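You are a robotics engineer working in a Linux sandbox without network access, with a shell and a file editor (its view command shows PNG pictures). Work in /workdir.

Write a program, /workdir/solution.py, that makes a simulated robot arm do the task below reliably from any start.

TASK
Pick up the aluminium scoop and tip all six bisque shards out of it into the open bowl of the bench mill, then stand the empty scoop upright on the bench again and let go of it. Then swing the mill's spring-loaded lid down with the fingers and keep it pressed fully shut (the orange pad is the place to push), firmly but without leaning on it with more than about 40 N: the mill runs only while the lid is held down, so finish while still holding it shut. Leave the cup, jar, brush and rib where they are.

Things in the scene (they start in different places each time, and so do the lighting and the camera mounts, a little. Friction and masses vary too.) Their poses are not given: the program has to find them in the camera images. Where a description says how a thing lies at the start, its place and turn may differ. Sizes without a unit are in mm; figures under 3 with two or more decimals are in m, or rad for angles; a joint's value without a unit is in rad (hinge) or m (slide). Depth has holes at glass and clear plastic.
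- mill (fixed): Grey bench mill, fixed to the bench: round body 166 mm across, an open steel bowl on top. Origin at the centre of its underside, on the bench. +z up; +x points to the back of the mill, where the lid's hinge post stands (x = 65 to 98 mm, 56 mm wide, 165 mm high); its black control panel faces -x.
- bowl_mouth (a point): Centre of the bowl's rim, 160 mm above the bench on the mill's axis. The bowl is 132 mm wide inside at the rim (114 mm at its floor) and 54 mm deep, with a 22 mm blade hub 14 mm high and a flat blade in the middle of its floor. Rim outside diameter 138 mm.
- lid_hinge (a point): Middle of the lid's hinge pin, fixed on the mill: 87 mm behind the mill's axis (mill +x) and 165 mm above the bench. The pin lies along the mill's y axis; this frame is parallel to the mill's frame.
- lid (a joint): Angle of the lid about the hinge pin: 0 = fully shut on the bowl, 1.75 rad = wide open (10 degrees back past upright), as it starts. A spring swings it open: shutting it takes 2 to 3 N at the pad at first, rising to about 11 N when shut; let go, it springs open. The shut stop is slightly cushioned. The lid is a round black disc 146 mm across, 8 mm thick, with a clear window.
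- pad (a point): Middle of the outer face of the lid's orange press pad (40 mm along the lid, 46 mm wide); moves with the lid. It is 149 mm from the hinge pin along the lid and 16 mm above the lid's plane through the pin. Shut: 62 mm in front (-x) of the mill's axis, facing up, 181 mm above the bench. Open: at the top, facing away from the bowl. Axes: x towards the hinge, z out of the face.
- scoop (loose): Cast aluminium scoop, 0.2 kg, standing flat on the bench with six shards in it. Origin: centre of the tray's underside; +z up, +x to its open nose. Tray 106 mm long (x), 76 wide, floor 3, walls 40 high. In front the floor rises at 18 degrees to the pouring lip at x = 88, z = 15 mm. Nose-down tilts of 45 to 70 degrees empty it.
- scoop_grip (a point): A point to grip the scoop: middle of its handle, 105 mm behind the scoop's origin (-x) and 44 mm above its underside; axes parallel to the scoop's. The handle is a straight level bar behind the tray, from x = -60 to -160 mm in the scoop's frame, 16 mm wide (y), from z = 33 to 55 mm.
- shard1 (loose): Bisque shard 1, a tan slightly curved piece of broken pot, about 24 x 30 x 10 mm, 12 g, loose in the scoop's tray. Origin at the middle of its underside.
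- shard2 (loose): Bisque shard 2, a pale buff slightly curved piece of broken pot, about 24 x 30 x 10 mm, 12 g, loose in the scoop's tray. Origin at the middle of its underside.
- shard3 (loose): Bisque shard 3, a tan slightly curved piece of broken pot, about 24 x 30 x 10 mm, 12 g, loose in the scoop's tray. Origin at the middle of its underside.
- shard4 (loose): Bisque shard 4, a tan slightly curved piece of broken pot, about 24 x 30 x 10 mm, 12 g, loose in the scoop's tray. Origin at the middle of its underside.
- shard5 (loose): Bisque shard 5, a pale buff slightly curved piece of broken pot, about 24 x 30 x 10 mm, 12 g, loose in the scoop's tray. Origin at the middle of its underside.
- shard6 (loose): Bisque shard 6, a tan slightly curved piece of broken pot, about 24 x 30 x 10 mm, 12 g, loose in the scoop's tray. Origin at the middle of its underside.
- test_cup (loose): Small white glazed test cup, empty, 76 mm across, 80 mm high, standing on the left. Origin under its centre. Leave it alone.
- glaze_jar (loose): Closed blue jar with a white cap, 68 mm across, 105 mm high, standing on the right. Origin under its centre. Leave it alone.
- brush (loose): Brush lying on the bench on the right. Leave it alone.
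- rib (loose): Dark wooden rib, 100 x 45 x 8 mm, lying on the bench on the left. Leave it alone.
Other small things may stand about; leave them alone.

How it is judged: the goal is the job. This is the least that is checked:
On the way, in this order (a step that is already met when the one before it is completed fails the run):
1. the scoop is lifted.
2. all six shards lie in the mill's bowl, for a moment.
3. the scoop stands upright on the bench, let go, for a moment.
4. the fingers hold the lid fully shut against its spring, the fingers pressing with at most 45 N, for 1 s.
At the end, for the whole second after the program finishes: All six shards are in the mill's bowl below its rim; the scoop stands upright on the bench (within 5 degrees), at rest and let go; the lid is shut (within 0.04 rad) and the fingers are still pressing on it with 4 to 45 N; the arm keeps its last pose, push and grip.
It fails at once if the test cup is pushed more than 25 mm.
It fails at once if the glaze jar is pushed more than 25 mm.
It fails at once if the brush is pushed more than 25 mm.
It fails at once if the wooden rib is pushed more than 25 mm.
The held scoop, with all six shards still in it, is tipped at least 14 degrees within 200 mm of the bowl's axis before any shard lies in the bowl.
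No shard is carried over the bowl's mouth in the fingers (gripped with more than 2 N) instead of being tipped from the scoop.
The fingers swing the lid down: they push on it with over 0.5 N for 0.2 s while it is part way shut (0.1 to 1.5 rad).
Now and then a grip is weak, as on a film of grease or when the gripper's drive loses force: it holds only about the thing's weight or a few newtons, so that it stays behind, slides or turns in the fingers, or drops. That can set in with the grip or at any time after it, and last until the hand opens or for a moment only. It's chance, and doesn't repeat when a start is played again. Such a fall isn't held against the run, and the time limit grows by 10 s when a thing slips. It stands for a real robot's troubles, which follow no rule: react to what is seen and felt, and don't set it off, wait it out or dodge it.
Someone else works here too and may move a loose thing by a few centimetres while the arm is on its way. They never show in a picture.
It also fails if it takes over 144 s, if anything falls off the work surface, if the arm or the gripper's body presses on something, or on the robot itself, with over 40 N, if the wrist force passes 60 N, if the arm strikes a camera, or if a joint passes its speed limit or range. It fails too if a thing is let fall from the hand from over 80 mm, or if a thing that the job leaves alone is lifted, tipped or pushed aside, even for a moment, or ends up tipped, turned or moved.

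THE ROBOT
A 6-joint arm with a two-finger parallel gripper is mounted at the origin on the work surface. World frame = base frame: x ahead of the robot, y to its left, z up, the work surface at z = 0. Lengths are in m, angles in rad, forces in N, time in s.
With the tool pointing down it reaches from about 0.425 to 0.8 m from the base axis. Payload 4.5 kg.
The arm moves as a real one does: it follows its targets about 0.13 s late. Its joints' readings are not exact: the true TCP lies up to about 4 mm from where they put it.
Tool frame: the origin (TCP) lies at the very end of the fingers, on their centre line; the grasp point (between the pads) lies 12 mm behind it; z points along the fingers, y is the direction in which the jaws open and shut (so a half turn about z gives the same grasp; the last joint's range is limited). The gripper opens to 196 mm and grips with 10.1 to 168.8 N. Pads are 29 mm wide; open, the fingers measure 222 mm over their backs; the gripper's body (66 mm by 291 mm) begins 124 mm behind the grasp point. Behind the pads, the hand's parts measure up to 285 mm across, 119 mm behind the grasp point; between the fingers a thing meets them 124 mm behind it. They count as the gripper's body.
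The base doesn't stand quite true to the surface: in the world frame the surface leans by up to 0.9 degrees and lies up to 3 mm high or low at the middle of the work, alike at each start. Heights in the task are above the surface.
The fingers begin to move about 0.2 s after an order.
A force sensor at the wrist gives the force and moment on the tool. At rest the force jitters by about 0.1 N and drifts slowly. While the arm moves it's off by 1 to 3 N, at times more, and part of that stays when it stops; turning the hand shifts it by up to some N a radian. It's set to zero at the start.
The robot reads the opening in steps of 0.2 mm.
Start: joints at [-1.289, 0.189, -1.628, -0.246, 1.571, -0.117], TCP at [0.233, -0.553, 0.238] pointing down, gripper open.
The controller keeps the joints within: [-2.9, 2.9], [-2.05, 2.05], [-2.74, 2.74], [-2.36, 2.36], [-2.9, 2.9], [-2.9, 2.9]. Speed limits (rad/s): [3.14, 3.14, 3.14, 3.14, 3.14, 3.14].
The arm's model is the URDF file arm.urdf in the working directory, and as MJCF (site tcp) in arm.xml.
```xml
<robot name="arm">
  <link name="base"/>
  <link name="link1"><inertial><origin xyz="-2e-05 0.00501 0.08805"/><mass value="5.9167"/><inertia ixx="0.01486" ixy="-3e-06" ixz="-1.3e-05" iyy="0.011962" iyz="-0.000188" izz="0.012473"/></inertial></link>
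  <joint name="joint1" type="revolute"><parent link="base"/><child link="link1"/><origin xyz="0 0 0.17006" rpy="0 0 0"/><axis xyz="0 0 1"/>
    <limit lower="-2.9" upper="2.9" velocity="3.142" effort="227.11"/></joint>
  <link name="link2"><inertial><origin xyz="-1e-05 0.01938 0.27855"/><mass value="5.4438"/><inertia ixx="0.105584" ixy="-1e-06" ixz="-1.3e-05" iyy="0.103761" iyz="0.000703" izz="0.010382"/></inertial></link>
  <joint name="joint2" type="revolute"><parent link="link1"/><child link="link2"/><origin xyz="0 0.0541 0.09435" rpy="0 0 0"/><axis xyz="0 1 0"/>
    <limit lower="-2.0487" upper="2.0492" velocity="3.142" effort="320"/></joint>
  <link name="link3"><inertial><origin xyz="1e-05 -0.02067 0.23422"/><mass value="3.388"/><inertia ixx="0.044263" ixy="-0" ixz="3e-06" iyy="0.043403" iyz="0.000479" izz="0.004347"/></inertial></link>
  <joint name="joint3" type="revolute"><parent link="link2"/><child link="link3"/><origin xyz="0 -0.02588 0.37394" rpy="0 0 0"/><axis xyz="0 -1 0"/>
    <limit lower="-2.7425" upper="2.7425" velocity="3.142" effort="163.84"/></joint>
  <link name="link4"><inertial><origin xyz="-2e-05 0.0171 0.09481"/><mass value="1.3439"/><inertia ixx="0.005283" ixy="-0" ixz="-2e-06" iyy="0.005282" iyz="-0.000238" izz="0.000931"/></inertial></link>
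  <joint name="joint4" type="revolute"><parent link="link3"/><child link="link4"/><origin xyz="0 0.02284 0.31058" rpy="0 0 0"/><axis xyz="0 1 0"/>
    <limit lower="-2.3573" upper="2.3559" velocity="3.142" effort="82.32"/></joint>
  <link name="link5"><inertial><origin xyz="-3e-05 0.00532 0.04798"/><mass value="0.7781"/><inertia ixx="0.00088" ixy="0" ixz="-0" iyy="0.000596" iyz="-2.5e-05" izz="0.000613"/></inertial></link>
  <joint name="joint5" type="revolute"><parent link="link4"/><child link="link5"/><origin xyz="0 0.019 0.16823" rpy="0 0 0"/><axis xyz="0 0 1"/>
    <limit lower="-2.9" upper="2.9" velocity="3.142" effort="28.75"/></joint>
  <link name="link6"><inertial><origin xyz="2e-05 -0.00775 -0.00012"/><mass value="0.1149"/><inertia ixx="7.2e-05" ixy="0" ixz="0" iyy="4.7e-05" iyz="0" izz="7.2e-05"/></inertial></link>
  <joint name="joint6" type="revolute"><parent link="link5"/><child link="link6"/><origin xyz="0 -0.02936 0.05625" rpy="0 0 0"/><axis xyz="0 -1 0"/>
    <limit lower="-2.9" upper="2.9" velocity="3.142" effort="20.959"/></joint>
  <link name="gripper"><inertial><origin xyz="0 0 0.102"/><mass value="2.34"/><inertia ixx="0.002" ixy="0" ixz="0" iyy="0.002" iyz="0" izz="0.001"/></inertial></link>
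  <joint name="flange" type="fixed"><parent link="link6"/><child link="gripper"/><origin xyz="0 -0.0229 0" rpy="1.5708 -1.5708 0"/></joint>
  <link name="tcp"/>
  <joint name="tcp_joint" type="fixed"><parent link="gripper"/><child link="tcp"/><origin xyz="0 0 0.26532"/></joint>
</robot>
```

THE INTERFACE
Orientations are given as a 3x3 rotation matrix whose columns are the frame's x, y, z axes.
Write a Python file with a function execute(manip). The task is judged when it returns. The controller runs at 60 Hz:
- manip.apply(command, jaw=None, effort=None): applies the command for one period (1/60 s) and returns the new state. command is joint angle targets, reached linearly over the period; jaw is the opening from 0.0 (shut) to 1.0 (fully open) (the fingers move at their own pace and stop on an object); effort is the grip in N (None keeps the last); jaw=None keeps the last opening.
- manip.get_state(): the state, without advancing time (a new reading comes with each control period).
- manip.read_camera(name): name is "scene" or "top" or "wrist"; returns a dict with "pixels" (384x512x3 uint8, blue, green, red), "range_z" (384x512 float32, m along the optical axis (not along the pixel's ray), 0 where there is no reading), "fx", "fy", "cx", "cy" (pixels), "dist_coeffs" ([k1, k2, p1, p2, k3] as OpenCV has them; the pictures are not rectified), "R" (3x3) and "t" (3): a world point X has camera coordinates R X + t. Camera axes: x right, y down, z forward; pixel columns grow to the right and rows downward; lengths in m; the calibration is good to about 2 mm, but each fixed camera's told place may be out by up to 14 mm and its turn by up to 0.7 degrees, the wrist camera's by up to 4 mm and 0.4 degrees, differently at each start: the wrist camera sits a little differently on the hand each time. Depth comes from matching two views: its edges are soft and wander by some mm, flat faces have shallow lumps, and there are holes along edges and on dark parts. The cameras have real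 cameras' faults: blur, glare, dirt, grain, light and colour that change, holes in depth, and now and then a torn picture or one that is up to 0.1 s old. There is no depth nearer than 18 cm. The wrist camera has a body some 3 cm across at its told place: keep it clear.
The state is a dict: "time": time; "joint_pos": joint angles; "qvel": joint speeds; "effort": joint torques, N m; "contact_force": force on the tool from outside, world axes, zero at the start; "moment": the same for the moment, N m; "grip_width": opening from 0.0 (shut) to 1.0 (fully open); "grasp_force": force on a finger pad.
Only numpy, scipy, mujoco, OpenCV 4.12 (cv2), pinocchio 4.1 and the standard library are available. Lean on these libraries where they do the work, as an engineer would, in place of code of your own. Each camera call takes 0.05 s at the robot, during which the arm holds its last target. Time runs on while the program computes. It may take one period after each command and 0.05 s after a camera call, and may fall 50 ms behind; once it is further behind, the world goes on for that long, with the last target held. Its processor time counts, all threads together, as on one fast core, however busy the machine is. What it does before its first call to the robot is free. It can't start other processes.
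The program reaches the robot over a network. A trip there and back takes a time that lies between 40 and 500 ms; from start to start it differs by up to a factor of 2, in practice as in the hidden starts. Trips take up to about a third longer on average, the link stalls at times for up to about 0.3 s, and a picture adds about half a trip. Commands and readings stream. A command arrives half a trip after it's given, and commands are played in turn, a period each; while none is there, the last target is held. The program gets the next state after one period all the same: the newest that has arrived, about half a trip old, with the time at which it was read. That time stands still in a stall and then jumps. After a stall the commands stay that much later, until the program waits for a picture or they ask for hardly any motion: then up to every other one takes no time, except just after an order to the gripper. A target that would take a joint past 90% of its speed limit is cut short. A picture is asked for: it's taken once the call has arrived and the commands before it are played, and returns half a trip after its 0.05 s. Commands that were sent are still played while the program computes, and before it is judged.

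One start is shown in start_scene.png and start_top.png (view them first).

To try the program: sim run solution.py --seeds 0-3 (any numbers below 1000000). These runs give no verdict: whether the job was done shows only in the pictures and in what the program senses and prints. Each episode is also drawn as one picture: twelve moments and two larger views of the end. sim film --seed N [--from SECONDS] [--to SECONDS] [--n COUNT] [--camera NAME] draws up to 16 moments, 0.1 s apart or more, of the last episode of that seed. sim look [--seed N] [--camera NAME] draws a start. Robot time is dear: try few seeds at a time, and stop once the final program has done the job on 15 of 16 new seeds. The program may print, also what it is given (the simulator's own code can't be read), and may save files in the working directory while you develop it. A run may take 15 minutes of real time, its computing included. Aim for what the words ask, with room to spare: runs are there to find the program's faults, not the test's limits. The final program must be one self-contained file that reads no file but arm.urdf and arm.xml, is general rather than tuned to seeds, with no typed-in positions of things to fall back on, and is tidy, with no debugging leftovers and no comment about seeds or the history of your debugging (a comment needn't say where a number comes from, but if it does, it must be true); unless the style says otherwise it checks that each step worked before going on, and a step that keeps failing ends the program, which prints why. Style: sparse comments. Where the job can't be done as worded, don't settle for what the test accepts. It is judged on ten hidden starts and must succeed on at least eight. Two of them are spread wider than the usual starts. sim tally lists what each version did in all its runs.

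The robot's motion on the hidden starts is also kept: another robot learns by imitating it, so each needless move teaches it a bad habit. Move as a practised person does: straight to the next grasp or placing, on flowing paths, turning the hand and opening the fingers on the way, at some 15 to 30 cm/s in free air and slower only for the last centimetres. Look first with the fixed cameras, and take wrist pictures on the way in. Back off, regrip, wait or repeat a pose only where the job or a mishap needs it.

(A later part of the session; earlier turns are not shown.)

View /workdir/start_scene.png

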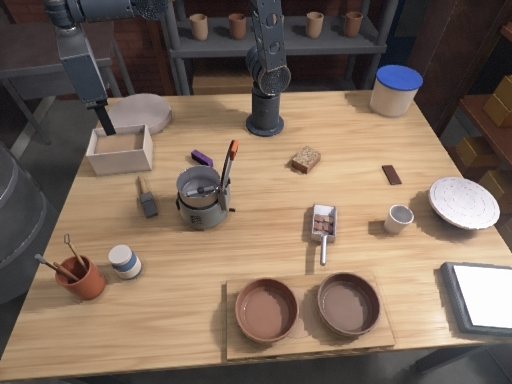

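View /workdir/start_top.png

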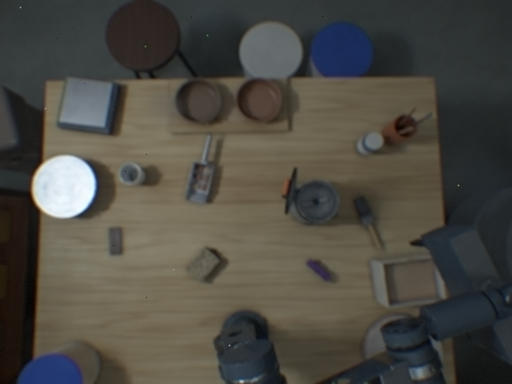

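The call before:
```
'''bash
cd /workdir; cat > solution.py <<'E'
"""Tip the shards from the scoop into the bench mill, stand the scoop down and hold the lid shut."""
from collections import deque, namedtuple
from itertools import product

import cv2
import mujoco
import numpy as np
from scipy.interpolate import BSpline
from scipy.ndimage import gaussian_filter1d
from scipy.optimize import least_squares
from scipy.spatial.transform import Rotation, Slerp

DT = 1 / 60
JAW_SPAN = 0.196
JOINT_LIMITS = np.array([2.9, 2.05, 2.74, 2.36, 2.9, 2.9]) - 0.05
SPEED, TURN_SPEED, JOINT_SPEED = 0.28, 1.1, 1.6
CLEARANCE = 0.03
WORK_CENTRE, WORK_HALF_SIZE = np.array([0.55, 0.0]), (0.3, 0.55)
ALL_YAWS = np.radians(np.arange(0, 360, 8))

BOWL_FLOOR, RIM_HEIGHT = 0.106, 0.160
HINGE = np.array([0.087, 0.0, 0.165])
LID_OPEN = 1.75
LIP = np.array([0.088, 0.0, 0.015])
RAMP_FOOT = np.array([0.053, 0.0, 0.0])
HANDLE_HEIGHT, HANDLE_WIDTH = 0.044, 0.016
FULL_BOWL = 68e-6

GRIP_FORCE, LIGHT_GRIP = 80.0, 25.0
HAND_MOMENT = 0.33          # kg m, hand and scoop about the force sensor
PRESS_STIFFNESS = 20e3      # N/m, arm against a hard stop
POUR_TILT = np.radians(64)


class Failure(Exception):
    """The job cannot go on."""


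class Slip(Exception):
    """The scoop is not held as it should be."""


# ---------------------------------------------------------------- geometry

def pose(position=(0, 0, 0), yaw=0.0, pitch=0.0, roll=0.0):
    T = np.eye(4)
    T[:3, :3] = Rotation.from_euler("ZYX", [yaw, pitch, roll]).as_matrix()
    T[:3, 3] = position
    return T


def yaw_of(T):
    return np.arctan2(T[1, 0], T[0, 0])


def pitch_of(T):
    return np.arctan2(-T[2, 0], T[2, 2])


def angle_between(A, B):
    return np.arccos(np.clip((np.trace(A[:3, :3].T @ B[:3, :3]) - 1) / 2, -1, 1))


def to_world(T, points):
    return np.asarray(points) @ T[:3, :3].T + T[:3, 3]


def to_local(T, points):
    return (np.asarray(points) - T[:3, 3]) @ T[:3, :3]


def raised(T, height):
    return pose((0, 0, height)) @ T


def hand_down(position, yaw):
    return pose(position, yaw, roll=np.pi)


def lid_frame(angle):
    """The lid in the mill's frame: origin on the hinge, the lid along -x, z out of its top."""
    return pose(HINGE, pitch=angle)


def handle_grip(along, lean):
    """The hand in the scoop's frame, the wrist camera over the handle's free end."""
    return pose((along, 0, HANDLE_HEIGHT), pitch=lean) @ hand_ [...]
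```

```text
seed 1: ran (11.47 s, 0.47 s of it while the program computed)
  peaks (forces smoothed over 0.04 s; joint_speed as a share of its limit): {'wrist_N': 5.16, 'joint_speed': 0.26}
  printed:
    d/run_1799223052042756415.pkl
    offset 2574 2609 [ 0.0111 -0.0128  0.0101]
    mill 0.12462126216959002 381 431 [ 0.5442 -0.1366] 82.80801496379839
    scoop 0.29002716314906696 241 280 84 [0.6056 0.2073] 130.23625748531384
    offset 1626 1709 [-0.0033 -0.0023 -0.0101]
    scoop 0.36465346528330644 1774 1863 1353 [0.6052 0.2019] 131.04007865607397
    grip [-0.0924  0.      0.0149] -0.24740395925452294 0.06 mill [ 0.541  -0.1389  0.0006]
    width 0.014989760814249364 8.45
    held 0 1774 1830 4480 [-0.0969 -0.0037 -0.0091] -0.00961743096486134
    hold 0.009617431342220217 0.0034860728119173925 0.03892043859762434 79.76517153545039 9.8
    Stopped: there is no clear way to tip the scoop over the bowl
    Traceback (most recent call last):
      File "/workdir/dev.py", line 1026, in execute
        try:_execute(l)
            ~~~~~~~~^^^
      File "/workdir/dev.py", line 1012, in execute
        print("moment", np.percentile(MOM, [0, 5, 50, 100]))  # DEV
                        ~~~~~~~~~~~~~^^^^^^^^^^^^^^^^^^^^^^
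    IndexError: index -1 is out of bounds for axis 0 with size 0
seed 4: ran (78.9 s, 1.05 s of it while the program computed)
  peaks (forces smoothed over 0.04 s; joint_speed as a share of its limit): {'wrist_N': 5.02, 'joint_speed': 0.3}
  printed:
    d/run_1799223052047919113.pkl
    offset 2478 2551 [ 0.0154 -0.0031  0.011 ]
    mill 0.15305046361061647 505 600 [0.5307 0.2953] 43.53224338992382
    scoop 0.2537698517135881 131 172 68 [ 0.4918 -0.1408] 126.59317375691745
    offset 1618 1718 [-0.0042  0.0063 -0.0024]
    scoop 0.30412071332697566 2418 2573 1586 [ 0.4804 -0.1373] 127.68005746859784
    grip [-0.081  0.     0.014] 1.4997597826618576e-32 0.11 mill [ 0.5265  0.3016 -0.0019]
    width 0.014769323155216285 6.275
    held 0 2371 2435 2621 [-0.0799 -0.0006  0.0151] -0.010818961813247973
    hold 0.010818962531080518 0.002536470955354112 0.040999999999999995 83.90041464474052 7.6
    heading 153.53224338992382 0.027698439561823027
    held 0 2393 2444 2605 [-0.0781  0.0003  0.0153] -0.008435529949700324
    hold 0.008471107986795854 0.003849732066393688 0.039012238617677324 83.9006170607172 8.85
    heading 153.53224338992382 0.026007014849517063
    held 0 2356 2441 2652 [-0.0782  0.0001  0.0156] -0.006634492184326756
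    hold 0.001743918569032774 0.0002510365721770444 0.039012238617677324 83.9006886142306 10.05
    heading 153.53224338992382 0.02600701484951678
    held 0 2338 2401 2540 [-0.0783 -0.      0.0154] -0.007582402812285128
    hold 0.0007390994951093741 0.0002922707880521796 0.039012238617677324 83.90066858846694 11.2083
    Recovering: the scoop does not ride steadily
    held 0 2308 2367 2535 [-0.0795 -0.0007  0.0144] -0.010584333579715522
    scoop 0.3840250689817166 2403 2445 2312 [ 0.4802 -0.1359] 127.7557936315665
    scoop 0.2572115994178962 2480 2600 1587 [ 0.4787 -0.1349] 127.95081842878908
    grip [-0.081  0.     0.014] 1.4997597826618576e-32 0.11 mill [ 0.5265  0.3016 -0.0019]
    width 0.014769323155216285 18.6417
    held 0 2408 2483 2691 [-0.0795 -0.0007  0.0146] -0.013730346893545011
    hold 0.013730347609678737 0.0026778491100834007 0.040999999999999995 82.12862041429617 19.9667
    heading 153.53224338992382 0.02769843965601203
    held 0 2386 2449 2643 [-0.0784 -0.0004  0.0154] -0.0065306832878999415
    hold 0.006552517456484566 0.00351276288670269 0.03908614398345106 82.12745203636587 21.2167
    heading 133.53224338992382 0.015113516495198882
    held 0 2342 2395 2570 [-0.0785  0.      0.0156] -0.006220942799529825
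    hold 0.00021173226252661377 0.0002203157200980685 0.03908614398345106 82.127152858302 22.4667
    heading 153.53224338992382 0.0263539938841661
    held 0 2354 2408 2571 [-0.078   0.0003  0.0156] -0.005365906889867436
    hold 0.0009817104703413496 0.00030029894696074273 0.03908614398345106 82.12686424143612 23.7
    Recovering: the scoop does not ride steadily
    held 0 2318 2382 2496 [-0.0794 -0.0006  0.015 ] -0.0055669488992513665
    scoop 0.39801456085878073 2381 2417 2320 [ 0.4795 -0.1339] 127.77650756199849
    scoop 0.3010465895856923 2525 2670 1561 [ 0.4793 -0.1355] 128.16083305960547
    grip [-0.081  0.     0.014] 1.4997597826618576e-32 0.11 mill [ 0.5265  0.3016 -0.002 ]
    width 0.014769323155216285 31.1333
    held 0 2256 2319 2492 [-0.0827 -0.0006  0.0155] -0.006265287358139084
    hold 0.006265288076972524 0.0024597734364498534 0.040999999999999995 79.9872603546828 32.4667
    heading 153.53224338992382 0.02769843989896576
    held 0 2239 2287 2464 [-0.0816  0.0001  0.0152] -0.008210231498760621
    hold 0.008232079794589425 0.001845649919707137 0.040999999999999995 79.98778298031539 33.6833
    heading 93.53224338992382 0.0223584894643749
    held 0 2220 2277 2446 [-0.0816 -0.0005  0.0159] -0.0023160363005855036
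    hold 0.002508067588111058 0.002166033915211927 0.040999999999999995 79.98796323314309 34.9417
    heading 153.53224338992382 0.027698439898966126
    held 0 2199 2251 2379 [-0.0816  0.      0.0159] -0.0032626921942099365
    hold 0.0035060429341185004 0.0022318996399749457 0.040999999999999995 79.98739537317306 36.1583
    Recovering: the scoop does not ride steadily
    held 0 2160 2222 2371 [-0.0828 -0.0007  0.0148] -0.006643379037642188
    scoop 0.4185308538696326 2304 2324 2231 [ 0.4798 -0.1339] 128.05861188793386
    scoop 0.2772866250523466 2525 2647 1615 [ 0.4777 -0.1333] 128.41515982323259
    grip [-0.081  0.     0.014] 1.4997597826618576e-32 0.11 mill [ 0.5265  0.3016 -0.0019]
    width 0.014769323155216285 43.8
    held 0 2411 2496 2690 [-0.0795 -0.0006  0.0152] -0.00948267706561209
    hold 0.009482677782696113 0.002767307473522847 0.040999999999999995 82.48764394316822 45.125
    heading 153.53224338992382 0.027698439815968645
    held 0 2415 2471 2662 [-0.0783 -0.0001  0.0155] -0.007995872893028163
    hold 0.008018033546976725 0.0036754116999283605 0.03891927716657237 82.4865099415183 46.375
    heading -66.46775661007618 0.026297590224567634
    held 0 2403 2480 2684 [-0.0779 -0.0003  0.0152] -0.009383489145238162
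    hold 0.0013886937836059495 0.0005014322957545314 0.03891927716657237 82.48627259396017 47.5917
    heading 153.53224338992382 0.026291883033370496
    held 0 2345 2397 2542 [-0.0787  0.0003  0.0155] -0.009491147112415246
    hold 0.001548858864538658 0.00030158927614629556 0.03891927716657237 82.4867967213504 48.825
    Recovering: the scoop does not ride steadily
    held 0 2303 2361 2502 [-0.0796 -0.0007  0.0143] -0.010914064050252744
    scoop 0.4049269186885064 2437 2498 2379 [ 0.4782 -0.1321] 128.3654246380719
    scoop 0.3151944326621121 2517 2663 1522 [ 0.4783 -0.1339] 128.60868143663208
    grip [-0.081  0.     0.014] 1.4997597826618576e-32 0.11 mill [ 0.5265  0.3016 -0.0019]
    width 0.014769323155216285 56.1667
    held 0 2202 2271 2436 [-0.0831 -0.0006  0.0155] -0.006763166435196983
    hold 0.006763167154634417 0.0027138654371718215 0.040999999999999995 79.98528880532831 57.5167
    heading 153.53224338992382 0.027698439693520458
    held 0 2250 2297 2474 [-0.0814  0.0004  0.0159] -0.004740664325781615
    hold 0.004777239022308633 0.0022619647300759337 0.040999999999999995 79.98486744705588 58.7
    heading 153.53224338992382 0.027698439693520063
    held 0 2245 2297 2487 [-0.0817  0.0002  0.0157] -0.005520725934367611
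    hold 0.005613723507040071 0.002224746732075792 0.040999999999999995 79.98575377743691 59.95
    heading 153.53224338992382 0.027698439693520316
    held 0 2193 2252 2434 [-0.0816  0.0001  0.0161] -0.0013163047649390985
    hold 0.001465812043082276 0.00230797153734593 0.040999999999999995 79.98488640412688 61.1667
    Recovering: the scoop does not ride steadily
    held 0 2170 2229 2415 [-0.0829 -0.0007  0.0149] -0.006270635320313224
    scoop 0.38522557851635963 2323 2373 2264 [ 0.4781 -0.1324] 128.51695407425402
    scoop 0.29469259769793266 2490 2649 1581 [ 0.4765 -0.1315] 128.67559386832653
    grip [-0.081  0.     0.014] 1.4997597826618576e-32 0.11 mill [ 0.5265  0.3016 -0.0019]
    width 0.014769323155216285 68.5583
    held 0 2393 2458 2644 [-0.0796 -0.0006  0.0151] -0.010801375288920495
    hold 0.01080137600472013 0.002723575302079191 0.040999999999999995 81.26912878680741 69.8917
    heading 153.53224338992382 0.027698439499170335
    held 0 2411 2467 2713 [-0.0784 -0.0001  0.0151] -0.010959961179010578
    hold 0.01098239840058063 0.0036517843341097923 0.03899625066473941 81.26847963634646 71.075
    heading 153.53224338992382 0.025949026610430304
    held 0 2410 2495 2684 [-0.0772  0.0011  0.0163] -0.0030423798824581612
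    hold 0.0075437862941428865 0.0010581911315327573 0.03899625066473941 81.26799523961381 72.4417
    heading 153.53224338992382 0.025949026610430467
    held 0 2349 2394 2533 [-0.0782  0.      0.0158] -0.0048480333297301545
    hold 0.005664702046487649 0.0001756854789824833 0.03899625066473941 81.26836976138293 73.675
    Recovering: the scoop does not ride steadily
    held 0 2332 2405 2560 [-0.0794 -0.0008  0.0149] -0.005992329722679503
    scoop 0.36167346123128385 2406 2452 2343 [ 0.4763 -0.1308] 128.59113259721127
    Stopped: the shards could not be poured in six tries
    moment [-0.1955 -0.1949 -0.1817 -0.1668]
seed 9: ran (90.82 s, 2.05 s of it while the program computed)
  peaks (forces smoothed over 0.04 s; joint_speed as a share of its limit): {'wrist_N': 7.17, 'joint_speed': 0.23}
  printed:
    d/run_1799223052045529700.pkl
    offset 2871 2924 [-0.0077 -0.0069 -0.0019]
    mill 0.12438749798762505 370 415 [ 0.5907 -0.2872] 74.73511255575856
    scoop 0.28996768089620073 207 251 68 [0.5711 0.2195] 170.71627372903296
    offset 1686 1740 [-0.0063  0.0082 -0.002 ]
    scoop 0.32992806065365754 2517 2649 1623 [0.5604 0.221 ] 169.8518939558406
    grip [-0.081  0.     0.014] 1.4997597826618576e-32 0.11 mill [ 0.5844 -0.279   0.0015]
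    width 0.014989760814249364 8.3667
    held 0 2395 2457 2831 [-0.0798  0.0014  0.0144] -0.00021638601530038541
    hold 0.00021638685649782847 0.001326201871397852 0.040999999999999995 80.00300782034174 9.8833
    heading 64.73511255575856 0.04589199987612747
    held 0 2345 2407 2622 [-0.0791  0.0004  0.0146] -0.0004120744993389757
    hold 0.0006266336454377121 0.0020361063192507584 0.040999999999999995 80.0038001302164 11.4083
    heading 64.73511255575856 0.04589199987612757
    held 0 2374 2430 2594 [-0.0777 -0.      0.0143] 0.004198220152197067
    hold 0.003210247622795417 0.0031914074704208696 0.04092136083434876 80.00366014195606 12.9
    heading 74.73511255575856 0.04577267798378433
    held 0 2312 2367 2526 [-0.0791  0.0009  0.0149] 0.0004647032868918837
    hold 0.004011878014259474 0.0015418693307300698 0.04092136083434876 80.00323717016727 14.3833
    Recovering: the scoop does not ride steadily
    held 0 2309 2371 2573 [-0.0798  0.0014  0.0144] 0.0028595475223261173
    scoop 0.3739912529876075 2442 2484 2385 [0.5588 0.2202] 169.7201652398531
    scoop 0.29579687759246664 2588 2723 1587 [0.5572 0.2202] 169.6366842089945
    grip [-0.081  0.     0.014] 1.4997597826618576e-32 0.11 mill [ 0.5844 -0.279   0.0015]
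    width 0.014989760814249364 22.5083
    held 0 2365 2420 2632 [-0.0794  0.0016  0.0149] 0.0035043685522923966
    hold 0.0035043677184972977 0.0015317018507955023 0.040999999999999995 79.93702167877927 24.0583
    heading 64.73511255575856 0.04589199987611925
    held 0 2351 2414 2624 [-0.0794  0.0007  0.0143] 0.0005857012176909706
    hold 0.00043835407656684456 0.0016192773845112507 0.040999999999999995 79.93765622726642 25.5417
    heading 64.73511255575856 0.045891999876119326
    held 0 2341 2413 2568 [-0.078  -0.      0.0149] 0.008178279376682949
    hold 0.006771475228692667 0.002703767641503303 0.040999999999999995 79.93755131028593 27.0667
    heading 64.73511255575856 0.04589199987611938
    held 0 2346 2402 2572 [-0.0788  0.0008  0.0158] 0.0059169289773300495
    hold 0.004134162761571702 0.002529846005679336 0.040999999999999995 79.93701911880635 28.575
    Recovering: the scoop does not ride steadily
    held 0 2335 2395 2574 [-0.0799  0.0015  0.0139] 0.0001797936178583384
    scoop 0.38633283023320897 2467 2503 2391 [0.5589 0.2179] 169.92112496825666
    scoop 0.34470259300931516 2560 2671 1523 [0.5604 0.2176] 169.85186118247842
    grip [-0.081  0.     0.014] 1.4997597826618576e-32 0.11 mill [ 0.5844 -0.279   0.0015]
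    width 0.014989760814249364 36.75
    held 0 2234 2278 2688 [-0.0827  0.0016  0.0148] 0.0026847084265107083
    hold 0.002684707585706162 0.0019221165059922867 0.040999999999999995 79.79914843803272 38.275
    heading 64.73511255575856 0.04589199987612149
    held 0 2222 2268 2511 [-0.0821  0.0007  0.0154] 0.00682605305995454
    hold 0.006678807702187396 0.0015799248389802964 0.040999999999999995 79.79903297033161 39.8
    heading 64.73511255575856 0.04589199987612139
    held 0 2225 2270 2414 [-0.0814  0.0001  0.0141] 0.0036042009190898746
    hold 0.0028744097113095088 0.0005756526130042667 0.040999999999999995 79.79889674345031 41.2667
    heading 64.73511255575856 0.045891999876121255
    held 0 2206 2260 2437 [-0.0821  0.001   0.0156] 0.003273986637679757
    hold 0.002364063736424793 0.0018465691687239636 0.040999999999999995 79.79835803853348 42.7417
    Recovering: the scoop does not ride steadily
    held 0 2112 2176 2304 [-0.0831  0.0015  0.0151] 0.008302889586038068
    scoop 0.3825743037751713 2329 2374 2261 [0.559  0.2163] 169.98729213037223
    scoop 0.390266289642231 2551 2670 1576 [0.5576 0.2165] 169.86152415492893
    grip [-0.081  0.     0.014] 1.4997597826618576e-32 0.11 mill [ 0.5844 -0.279   0.0016]
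    width 0.014989760814249364 50.7917
    held 0 2345 2420 2702 [-0.0799  0.0014  0.014 ] -0.004429300291173757
    hold 0.004429301127980472 0.0013591795243367956 0.040999999999999995 80.03390596015379 52.3417
    heading 64.73511255575856 0.04589199987611216
    held 0 2362 2389 2583 [-0.0788  0.0004  0.0151] 0.003954272059004834
    hold 0.0038068175818287715 0.0021667697176715878 0.040999999999999995 80.03379441797733 53.8583
    heading 64.73511255575856 0.04589199987611226
    held 0 2354 2403 2583 [-0.0778  0.0003  0.0142] 0.004398536608475849
    hold 0.003667252528085847 0.003034932292169648 0.041122431872664775 80.03411108627915 55.35
    heading 64.73511255575856 0.04345839974191383
    held 0 2316 2376 2560 [-0.0792  0.0007  0.0157] 0.005342131233759158
    hold 0.0005842418304968389 0.0020955327902452865 0.041122431872664775 80.03394833067432 56.875
    Recovering: the scoop does not ride steadily
    held 0 2285 2351 2497 [-0.0797  0.0015  0.0143] 0.002249373977214145
    scoop 0.3605205857288003 2447 2481 2377 [0.5563 0.217 ] 169.155286459921
    scoop 0.3119582901981439 2589 2701 1597 [0.5545 0.2155] 169.77587934531957
    grip [-0.081  0.     0.014] 1.4997597826618576e-32 0.11 mill [ 0.5844 -0.279   0.0016]
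    width 0.014989760814249364 64.975
    held 0 2375 2455 2648 [-0.0798  0.0017  0.0143] -0.0011407523626905845
    hold 0.0011407531944767776 0.0013515379075563075 0.040999999999999995 79.83753951033577 66.5
    heading 64.73511255575856 0.0458919998761106
    held 0 2378 2433 2629 [-0.0789  0.0006  0.0153] 0.005967880908581501
    hold 0.005820093169769739 0.0019806209855076184 0.040999999999999995 79.83714945672546 67.975
    heading 64.73511255575856 0.045891999876110576
    held 0 2385 2441 2626 [-0.078   0.0003  0.014 ] 0.0021193607229907452
    hold 0.0013859165940145284 0.002892709058615824 0.040999999999999995 79.83785770746181 69.4833
    heading 64.73511255575856 0.045891999876110416
    held 0 2312 2365 2545 [-0.0793  0.0012  0.0155] 0.005280914174927869
    hold 0.004366605638190426 0.0018982574482788522 0.040999999999999995 79.83838615240529 70.9667
    Recovering: the scoop does not ride steadily
    held 0 2277 2323 2483 [-0.0798  0.0015  0.0142] 0.00134938701094697
    scoop 0.3825297747581208 2421 2492 2373 [0.5558 0.2127] 170.4067637910588
    scoop 0.387530485569902 2527 2646 1577 [0.5542 0.2131] 170.18830762278634
    grip [-0.081  0.     0.014] 1.4997597826618576e-32 0.11 mill [ 0.5844 -0.279   0.0015]
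    width 0.014989760814249364 79.075
    held 0 2392 2457 2661 [-0.0798  0.0015  0.0142] -0.002274532045497048
    hold 0.002274532880267165 0.001368801877334817 0.040999999999999995 79.89381562918425 80.5667
    heading 64.73511255575856 0.0458919998761197
    held 0 2346 2385 2572 [-0.0792  0.0002  0.0145] -0.001489934148342297
    hold 0.0017054590764460722 0.001985814221713916 0.040999999999999995 79.89320903783664 82.0917
    heading 64.73511255575856 0.045891999876119735
    held 0 2326 2383 2557 [-0.0782  0.0005  0.014 ] 0.00204814008537363
    hold 0.0010526417226446125 0.0027707147331213363 0.040999999999999995 79.89375889766961 83.625
    heading 64.73511255575856 0.045891999876119756
    held 0 2311 2384 2555 [-0.0791  0.001   0.0158] 0.006668677961520788
    hold 0.005489609743381815 0.0021559812484948154 0.040999999999999995 79.8937252687756 85.05
    Recovering: the scoop does not ride steadily
    held 0 2282 2344 2539 [-0.08    0.0016  0.0143] 0.0031331993043114295
    scoop 0.3952928861793089 2419 2457 2350 [0.5561 0.2114] 170.2718647363461
    Stopped: the shards could not be poured in six tries
    moment [-0.1785 -0.1773 -0.1696 -0.1654]
seed 10: ran (82.78 s, 1.28 s of it while the program computed)
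  peaks (forces smoothed over 0.04 s; joint_speed as a share of its limit): {'wrist_N': 5.55, 'joint_speed': 0.27}
  printed:
    d/run_1799223052045642176.pkl
    offset 2788 2889 [ 0.0041 -0.      0.0027]
    mill 0.15416343974273528 474 545 [0.5551 0.1883] 47.6319608658423
    scoop 0.2643779970041794 163 197 82 [ 0.5028 -0.1578] 171.0497775277865
    offset 1581 1686 [ 0.0002  0.0113 -0.0061]
    scoop 0.40959332678609617 2482 2607 1448 [ 0.5017 -0.1533] 171.3067562012913
    grip [-0.081  0.     0.014] 1.4997597826618576e-32 0.11 mill [ 0.5553  0.1996 -0.0006]
    width 0.014989760814249364 6.7417
    held 0 2280 2339 2541 [-0.0835 -0.0037  0.0152] -0.005311059663325965
    hold 0.0053110605197960025 0.0028161456063884004 0.040999999999999995 79.63108043186367 8.1667
    heading 87.6319608658423 0.0299297874400154
    held 0 2297 2355 2536 [-0.0824 -0.0028  0.0156] -0.005344173052509688
    hold 0.0054900805691404575 0.0023040325421227934 0.040999999999999995 79.63150335475802 9.5
    heading 97.6319608658423 0.022358597826718774
    held 0 2272 2334 2514 [-0.0823 -0.0037  0.016 ] 0.00022616185036747357
    hold 0.0024741758474628034 0.002504955480487863 0.040999999999999995 79.63119333609939 10.8083
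    heading 157.6319608658423 0.027697652809919582
    held 0 2209 2248 2413 [-0.0833 -0.0025  0.0153] -0.0027095976693593577
    hold 0.005687617977551953 0.0026993822997173783 0.040999999999999995 79.6310895960778 12.1667
    Recovering: the scoop does not ride steadily
    held 0 2221 2270 2411 [-0.0836 -0.0037  0.0145] -0.005369498802436035
    scoop 0.41680120607899995 2331 2360 2256 [ 0.5008 -0.15  ] 171.24660030638444
    scoop 0.3155289088953608 2636 2753 1607 [ 0.499  -0.1495] 171.10733896977447
    grip [-0.081  0.     0.014] 1.4997597826618576e-32 0.11 mill [ 0.5553  0.1996 -0.0006]
    width 0.0198393893129771 19.925
    held 0 2434 2496 2699 [-0.0797 -0.0053  0.0156] 0.003064342141043802
    hold 0.0030643412872107677 0.0017606717424435289 0.040999999999999995 80.00501921866089 21.3167
    heading 87.6319608658423 0.029929787437902318
    held 0 2450 2510 2711 [-0.0782 -0.004   0.0168] 0.00891721530707825
    hold 0.008687642175380601 0.0031706329690378383 0.03888412149230868 80.00454356661066 22.6583
    heading 87.6319608658423 0.028681245712036955
    held 0 2391 2434 2613 [-0.0787 -0.0052  0.0161] 0.009156303875403034
    hold 0.0024792882565548642 0.0005693423363079656 0.03888412149230868 80.00452359672636 24.0
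    heading 87.6319608658423 0.02868124571203674
    held 0 2440 2483 2680 [-0.0787 -0.0048  0.0157] 0.006817715983275693
    hold 0.005275486658734223 0.0006814179407377597 0.03888412149230868 80.00400524586439 25.3417
    Recovering: the scoop does not ride steadily
    held 0 2355 2411 2574 [-0.0797 -0.0052  0.0154] 0.008872858701402423
    scoop 0.3731784771721668 2415 2470 2351 [ 0.4989 -0.149 ] 173.11814764663688
    scoop 0.41289487139706627 2568 2701 1571 [ 0.4974 -0.1486] 173.08988223986924
    grip [-0.081  0.     0.014] 1.4997597826618576e-32 0.11 mill [ 0.5553  0.1996 -0.0006]
    width 0.0198393893129771 33.0417
    held 0 2452 2504 2693 [-0.0798 -0.0053  0.0158] 0.005213961671809466
    hold 0.005213960823886373 0.0016771870723381792 0.040999999999999995 79.85782221076079 34.4583
    heading 87.6319608658423 0.029929787437538224
    held 0 2400 2442 2656 [-0.079  -0.0044  0.016 ] 0.009166579972265294
    hold 0.006509101215812075 0.002259494378029013 0.040999999999999995 79.85552743077278 35.8167
    heading 87.6319608658423 0.029929787437538283
    held 0 2400 2443 2609 [-0.079  -0.005   0.0161] 0.01354987244182937
    hold 0.008698118795235625 0.0021706894710723547 0.040999999999999995 79.85491632018238 37.125
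    heading 87.6319608658423 0.029929787437538134
    held 0 2366 2415 2581 [-0.0786 -0.0045  0.0165] 0.015269620715529317
    hold 0.009945265033774063 0.0025926725012656512 0.040999999999999995 79.85537767061032 38.45
    Recovering: the scoop does not ride steadily
    held 0 2373 2427 2603 [-0.0795 -0.0051  0.0158] 0.015030169843804541
    scoop 0.3473812095772355 2430 2477 2375 [ 0.499  -0.1462] 174.06540418319818
    scoop 0.3129731876018462 2602 2752 1593 [ 0.4976 -0.1471] 174.5696614396283
    grip [-0.081  0.     0.014] 1.4997597826618576e-32 0.11 mill [ 0.5553  0.1996 -0.0007]
    width 0.01961895165394402 46.1
    held 0 2441 2493 2685 [-0.0796 -0.0057  0.0161] 0.008317076411624817
    hold 0.008317075566962158 0.0017692125555082458 0.040999999999999995 79.8451517774447 47.5167
    heading 157.6319608658423 0.027697653243864976
    held 0 2431 2450 2618 [-0.0796 -0.0044  0.0157] 0.005125277234959403
    hold 0.005063844616823707 0.0018073789135629266 0.040999999999999995 79.84486444541517 48.8417
    heading 157.6319608658423 0.027697653243864827
    held 0 2376 2423 2602 [-0.0794 -0.0044  0.0168] 0.01091335885541098
    hold 0.010757986144286394 0.002259677296896564 0.040999999999999995 79.84468919901133 50.15
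    heading 87.6319608658423 0.02992978744208168
    held 0 2380 2418 2550 [-0.0789 -0.0056  0.0156] 0.007748498609632737
    hold 0.00474802181939526 0.002205590320987855 0.040999999999999995 79.844063803896 51.5
    Recovering: the scoop does not ride steadily
    held 0 2371 2408 2554 [-0.0797 -0.0057  0.0152] 0.008286450527664982
    scoop 0.3858102632929382 2472 2513 2395 [ 0.4996 -0.1466] 176.6140605568896
    scoop 0.31309773198644275 2593 2741 1536 [ 0.501  -0.1463] 176.4993651118844
    grip [-0.081  0.     0.014] 1.4997597826618576e-32 0.11 mill [ 0.5553  0.1996 -0.0006]
    width 0.014989760814249364 59.15
    held 0 2298 2352 2540 [-0.0831 -0.0039  0.0152] -0.0037734181617510893
    hold 0.0037734190041695216 0.002450699536907963 0.040999999999999995 79.63047279976308 60.5667
    heading 87.6319608658423 0.02992978743962382
    held 0 2291 2341 2503 [-0.0823 -0.003   0.0161] 0.00014806142812907712
    hold 5.855303167124866e-06 0.002486266782430848 0.040999999999999995 79.63129234034568 61.8833
    heading 87.6319608658423 0.02992978743962393
    held 0 2276 2323 2497 [-0.0823 -0.0034  0.0154] -0.003889496929142608
    hold 0.006071887235192032 0.00213038092690065 0.040999999999999995 79.63073432911187 63.1833
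    heading 87.6319608658423 0.029929787439623923
    held 0 2265 2308 2478 [-0.0822 -0.003   0.0159] 0.0005462086360997207
    hold 0.002107890680784415 0.0023679433840976204 0.040999999999999995 79.63055153377354 64.5083
    Recovering: the scoop does not ride steadily
    held 0 2198 2246 2429 [-0.0831 -0.0037  0.0142] -0.007047484131420892
    scoop 0.4352467941142223 2322 2363 2267 [ 0.4998 -0.1437] 176.62656227409713
    scoop 0.28394313733909704 2596 2722 1590 [ 0.4982 -0.1425] 176.13490279159376
    grip [-0.081  0.     0.014] 1.4997597826618576e-32 0.11 mill [ 0.5553  0.1996 -0.0006]
    width 0.0198393893129771 72.125
    held 0 2415 2485 2664 [-0.0797 -0.0058  0.0164] 0.01010670119306877
    hold 0.01010670035229666 0.0018212180027442364 0.040999999999999995 80.00643550883979 73.55
    heading 87.6319608658423 0.029929787435896315
    held 0 2419 2440 2615 [-0.0786 -0.0045  0.0161] 0.0047359961845010535
    hold 0.004578165926789675 0.002794434731929502 0.040999999999999995 80.0054368050769 74.875
    heading 87.6319608658423 0.02992978743589619
    held 0 2402 2441 2626 [-0.079  -0.0054  0.0165] 0.010767021696326963
    hold 0.007935125608082336 0.0024956684341472975 0.040999999999999995 80.00473275315017 76.1583
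    heading 97.6319608658423 0.022358597826612335
    held 0 2377 2413 2573 [-0.0791 -0.0052  0.0159] 0.009745357704766658
    hold 0.00635101886881824 0.002137535318681485 0.040999999999999995 80.00467055942863 77.4917
    Recovering: the scoop does not ride steadily
    held 0 2328 2378 2513 [-0.0795 -0.0057  0.0153] 0.008462137827795682
    scoop 0.3795024131699235 2454 2494 2401 [ 0.5    -0.1423] 178.30798712249083
    Stopped: the shards could not be poured in six tries
    moment [-0.2042 -0.1968 -0.1868 -0.174 ]
seed 1 drawn, picture: /workdir/pics/film_27_1.png
seed 4 drawn, picture: /workdir/pics/film_27_4.png
seed 9 drawn, picture: /workdir/pics/film_27_9.png
seed 10 drawn, picture: /workdir/pics/film_27_10.png
4 run
```

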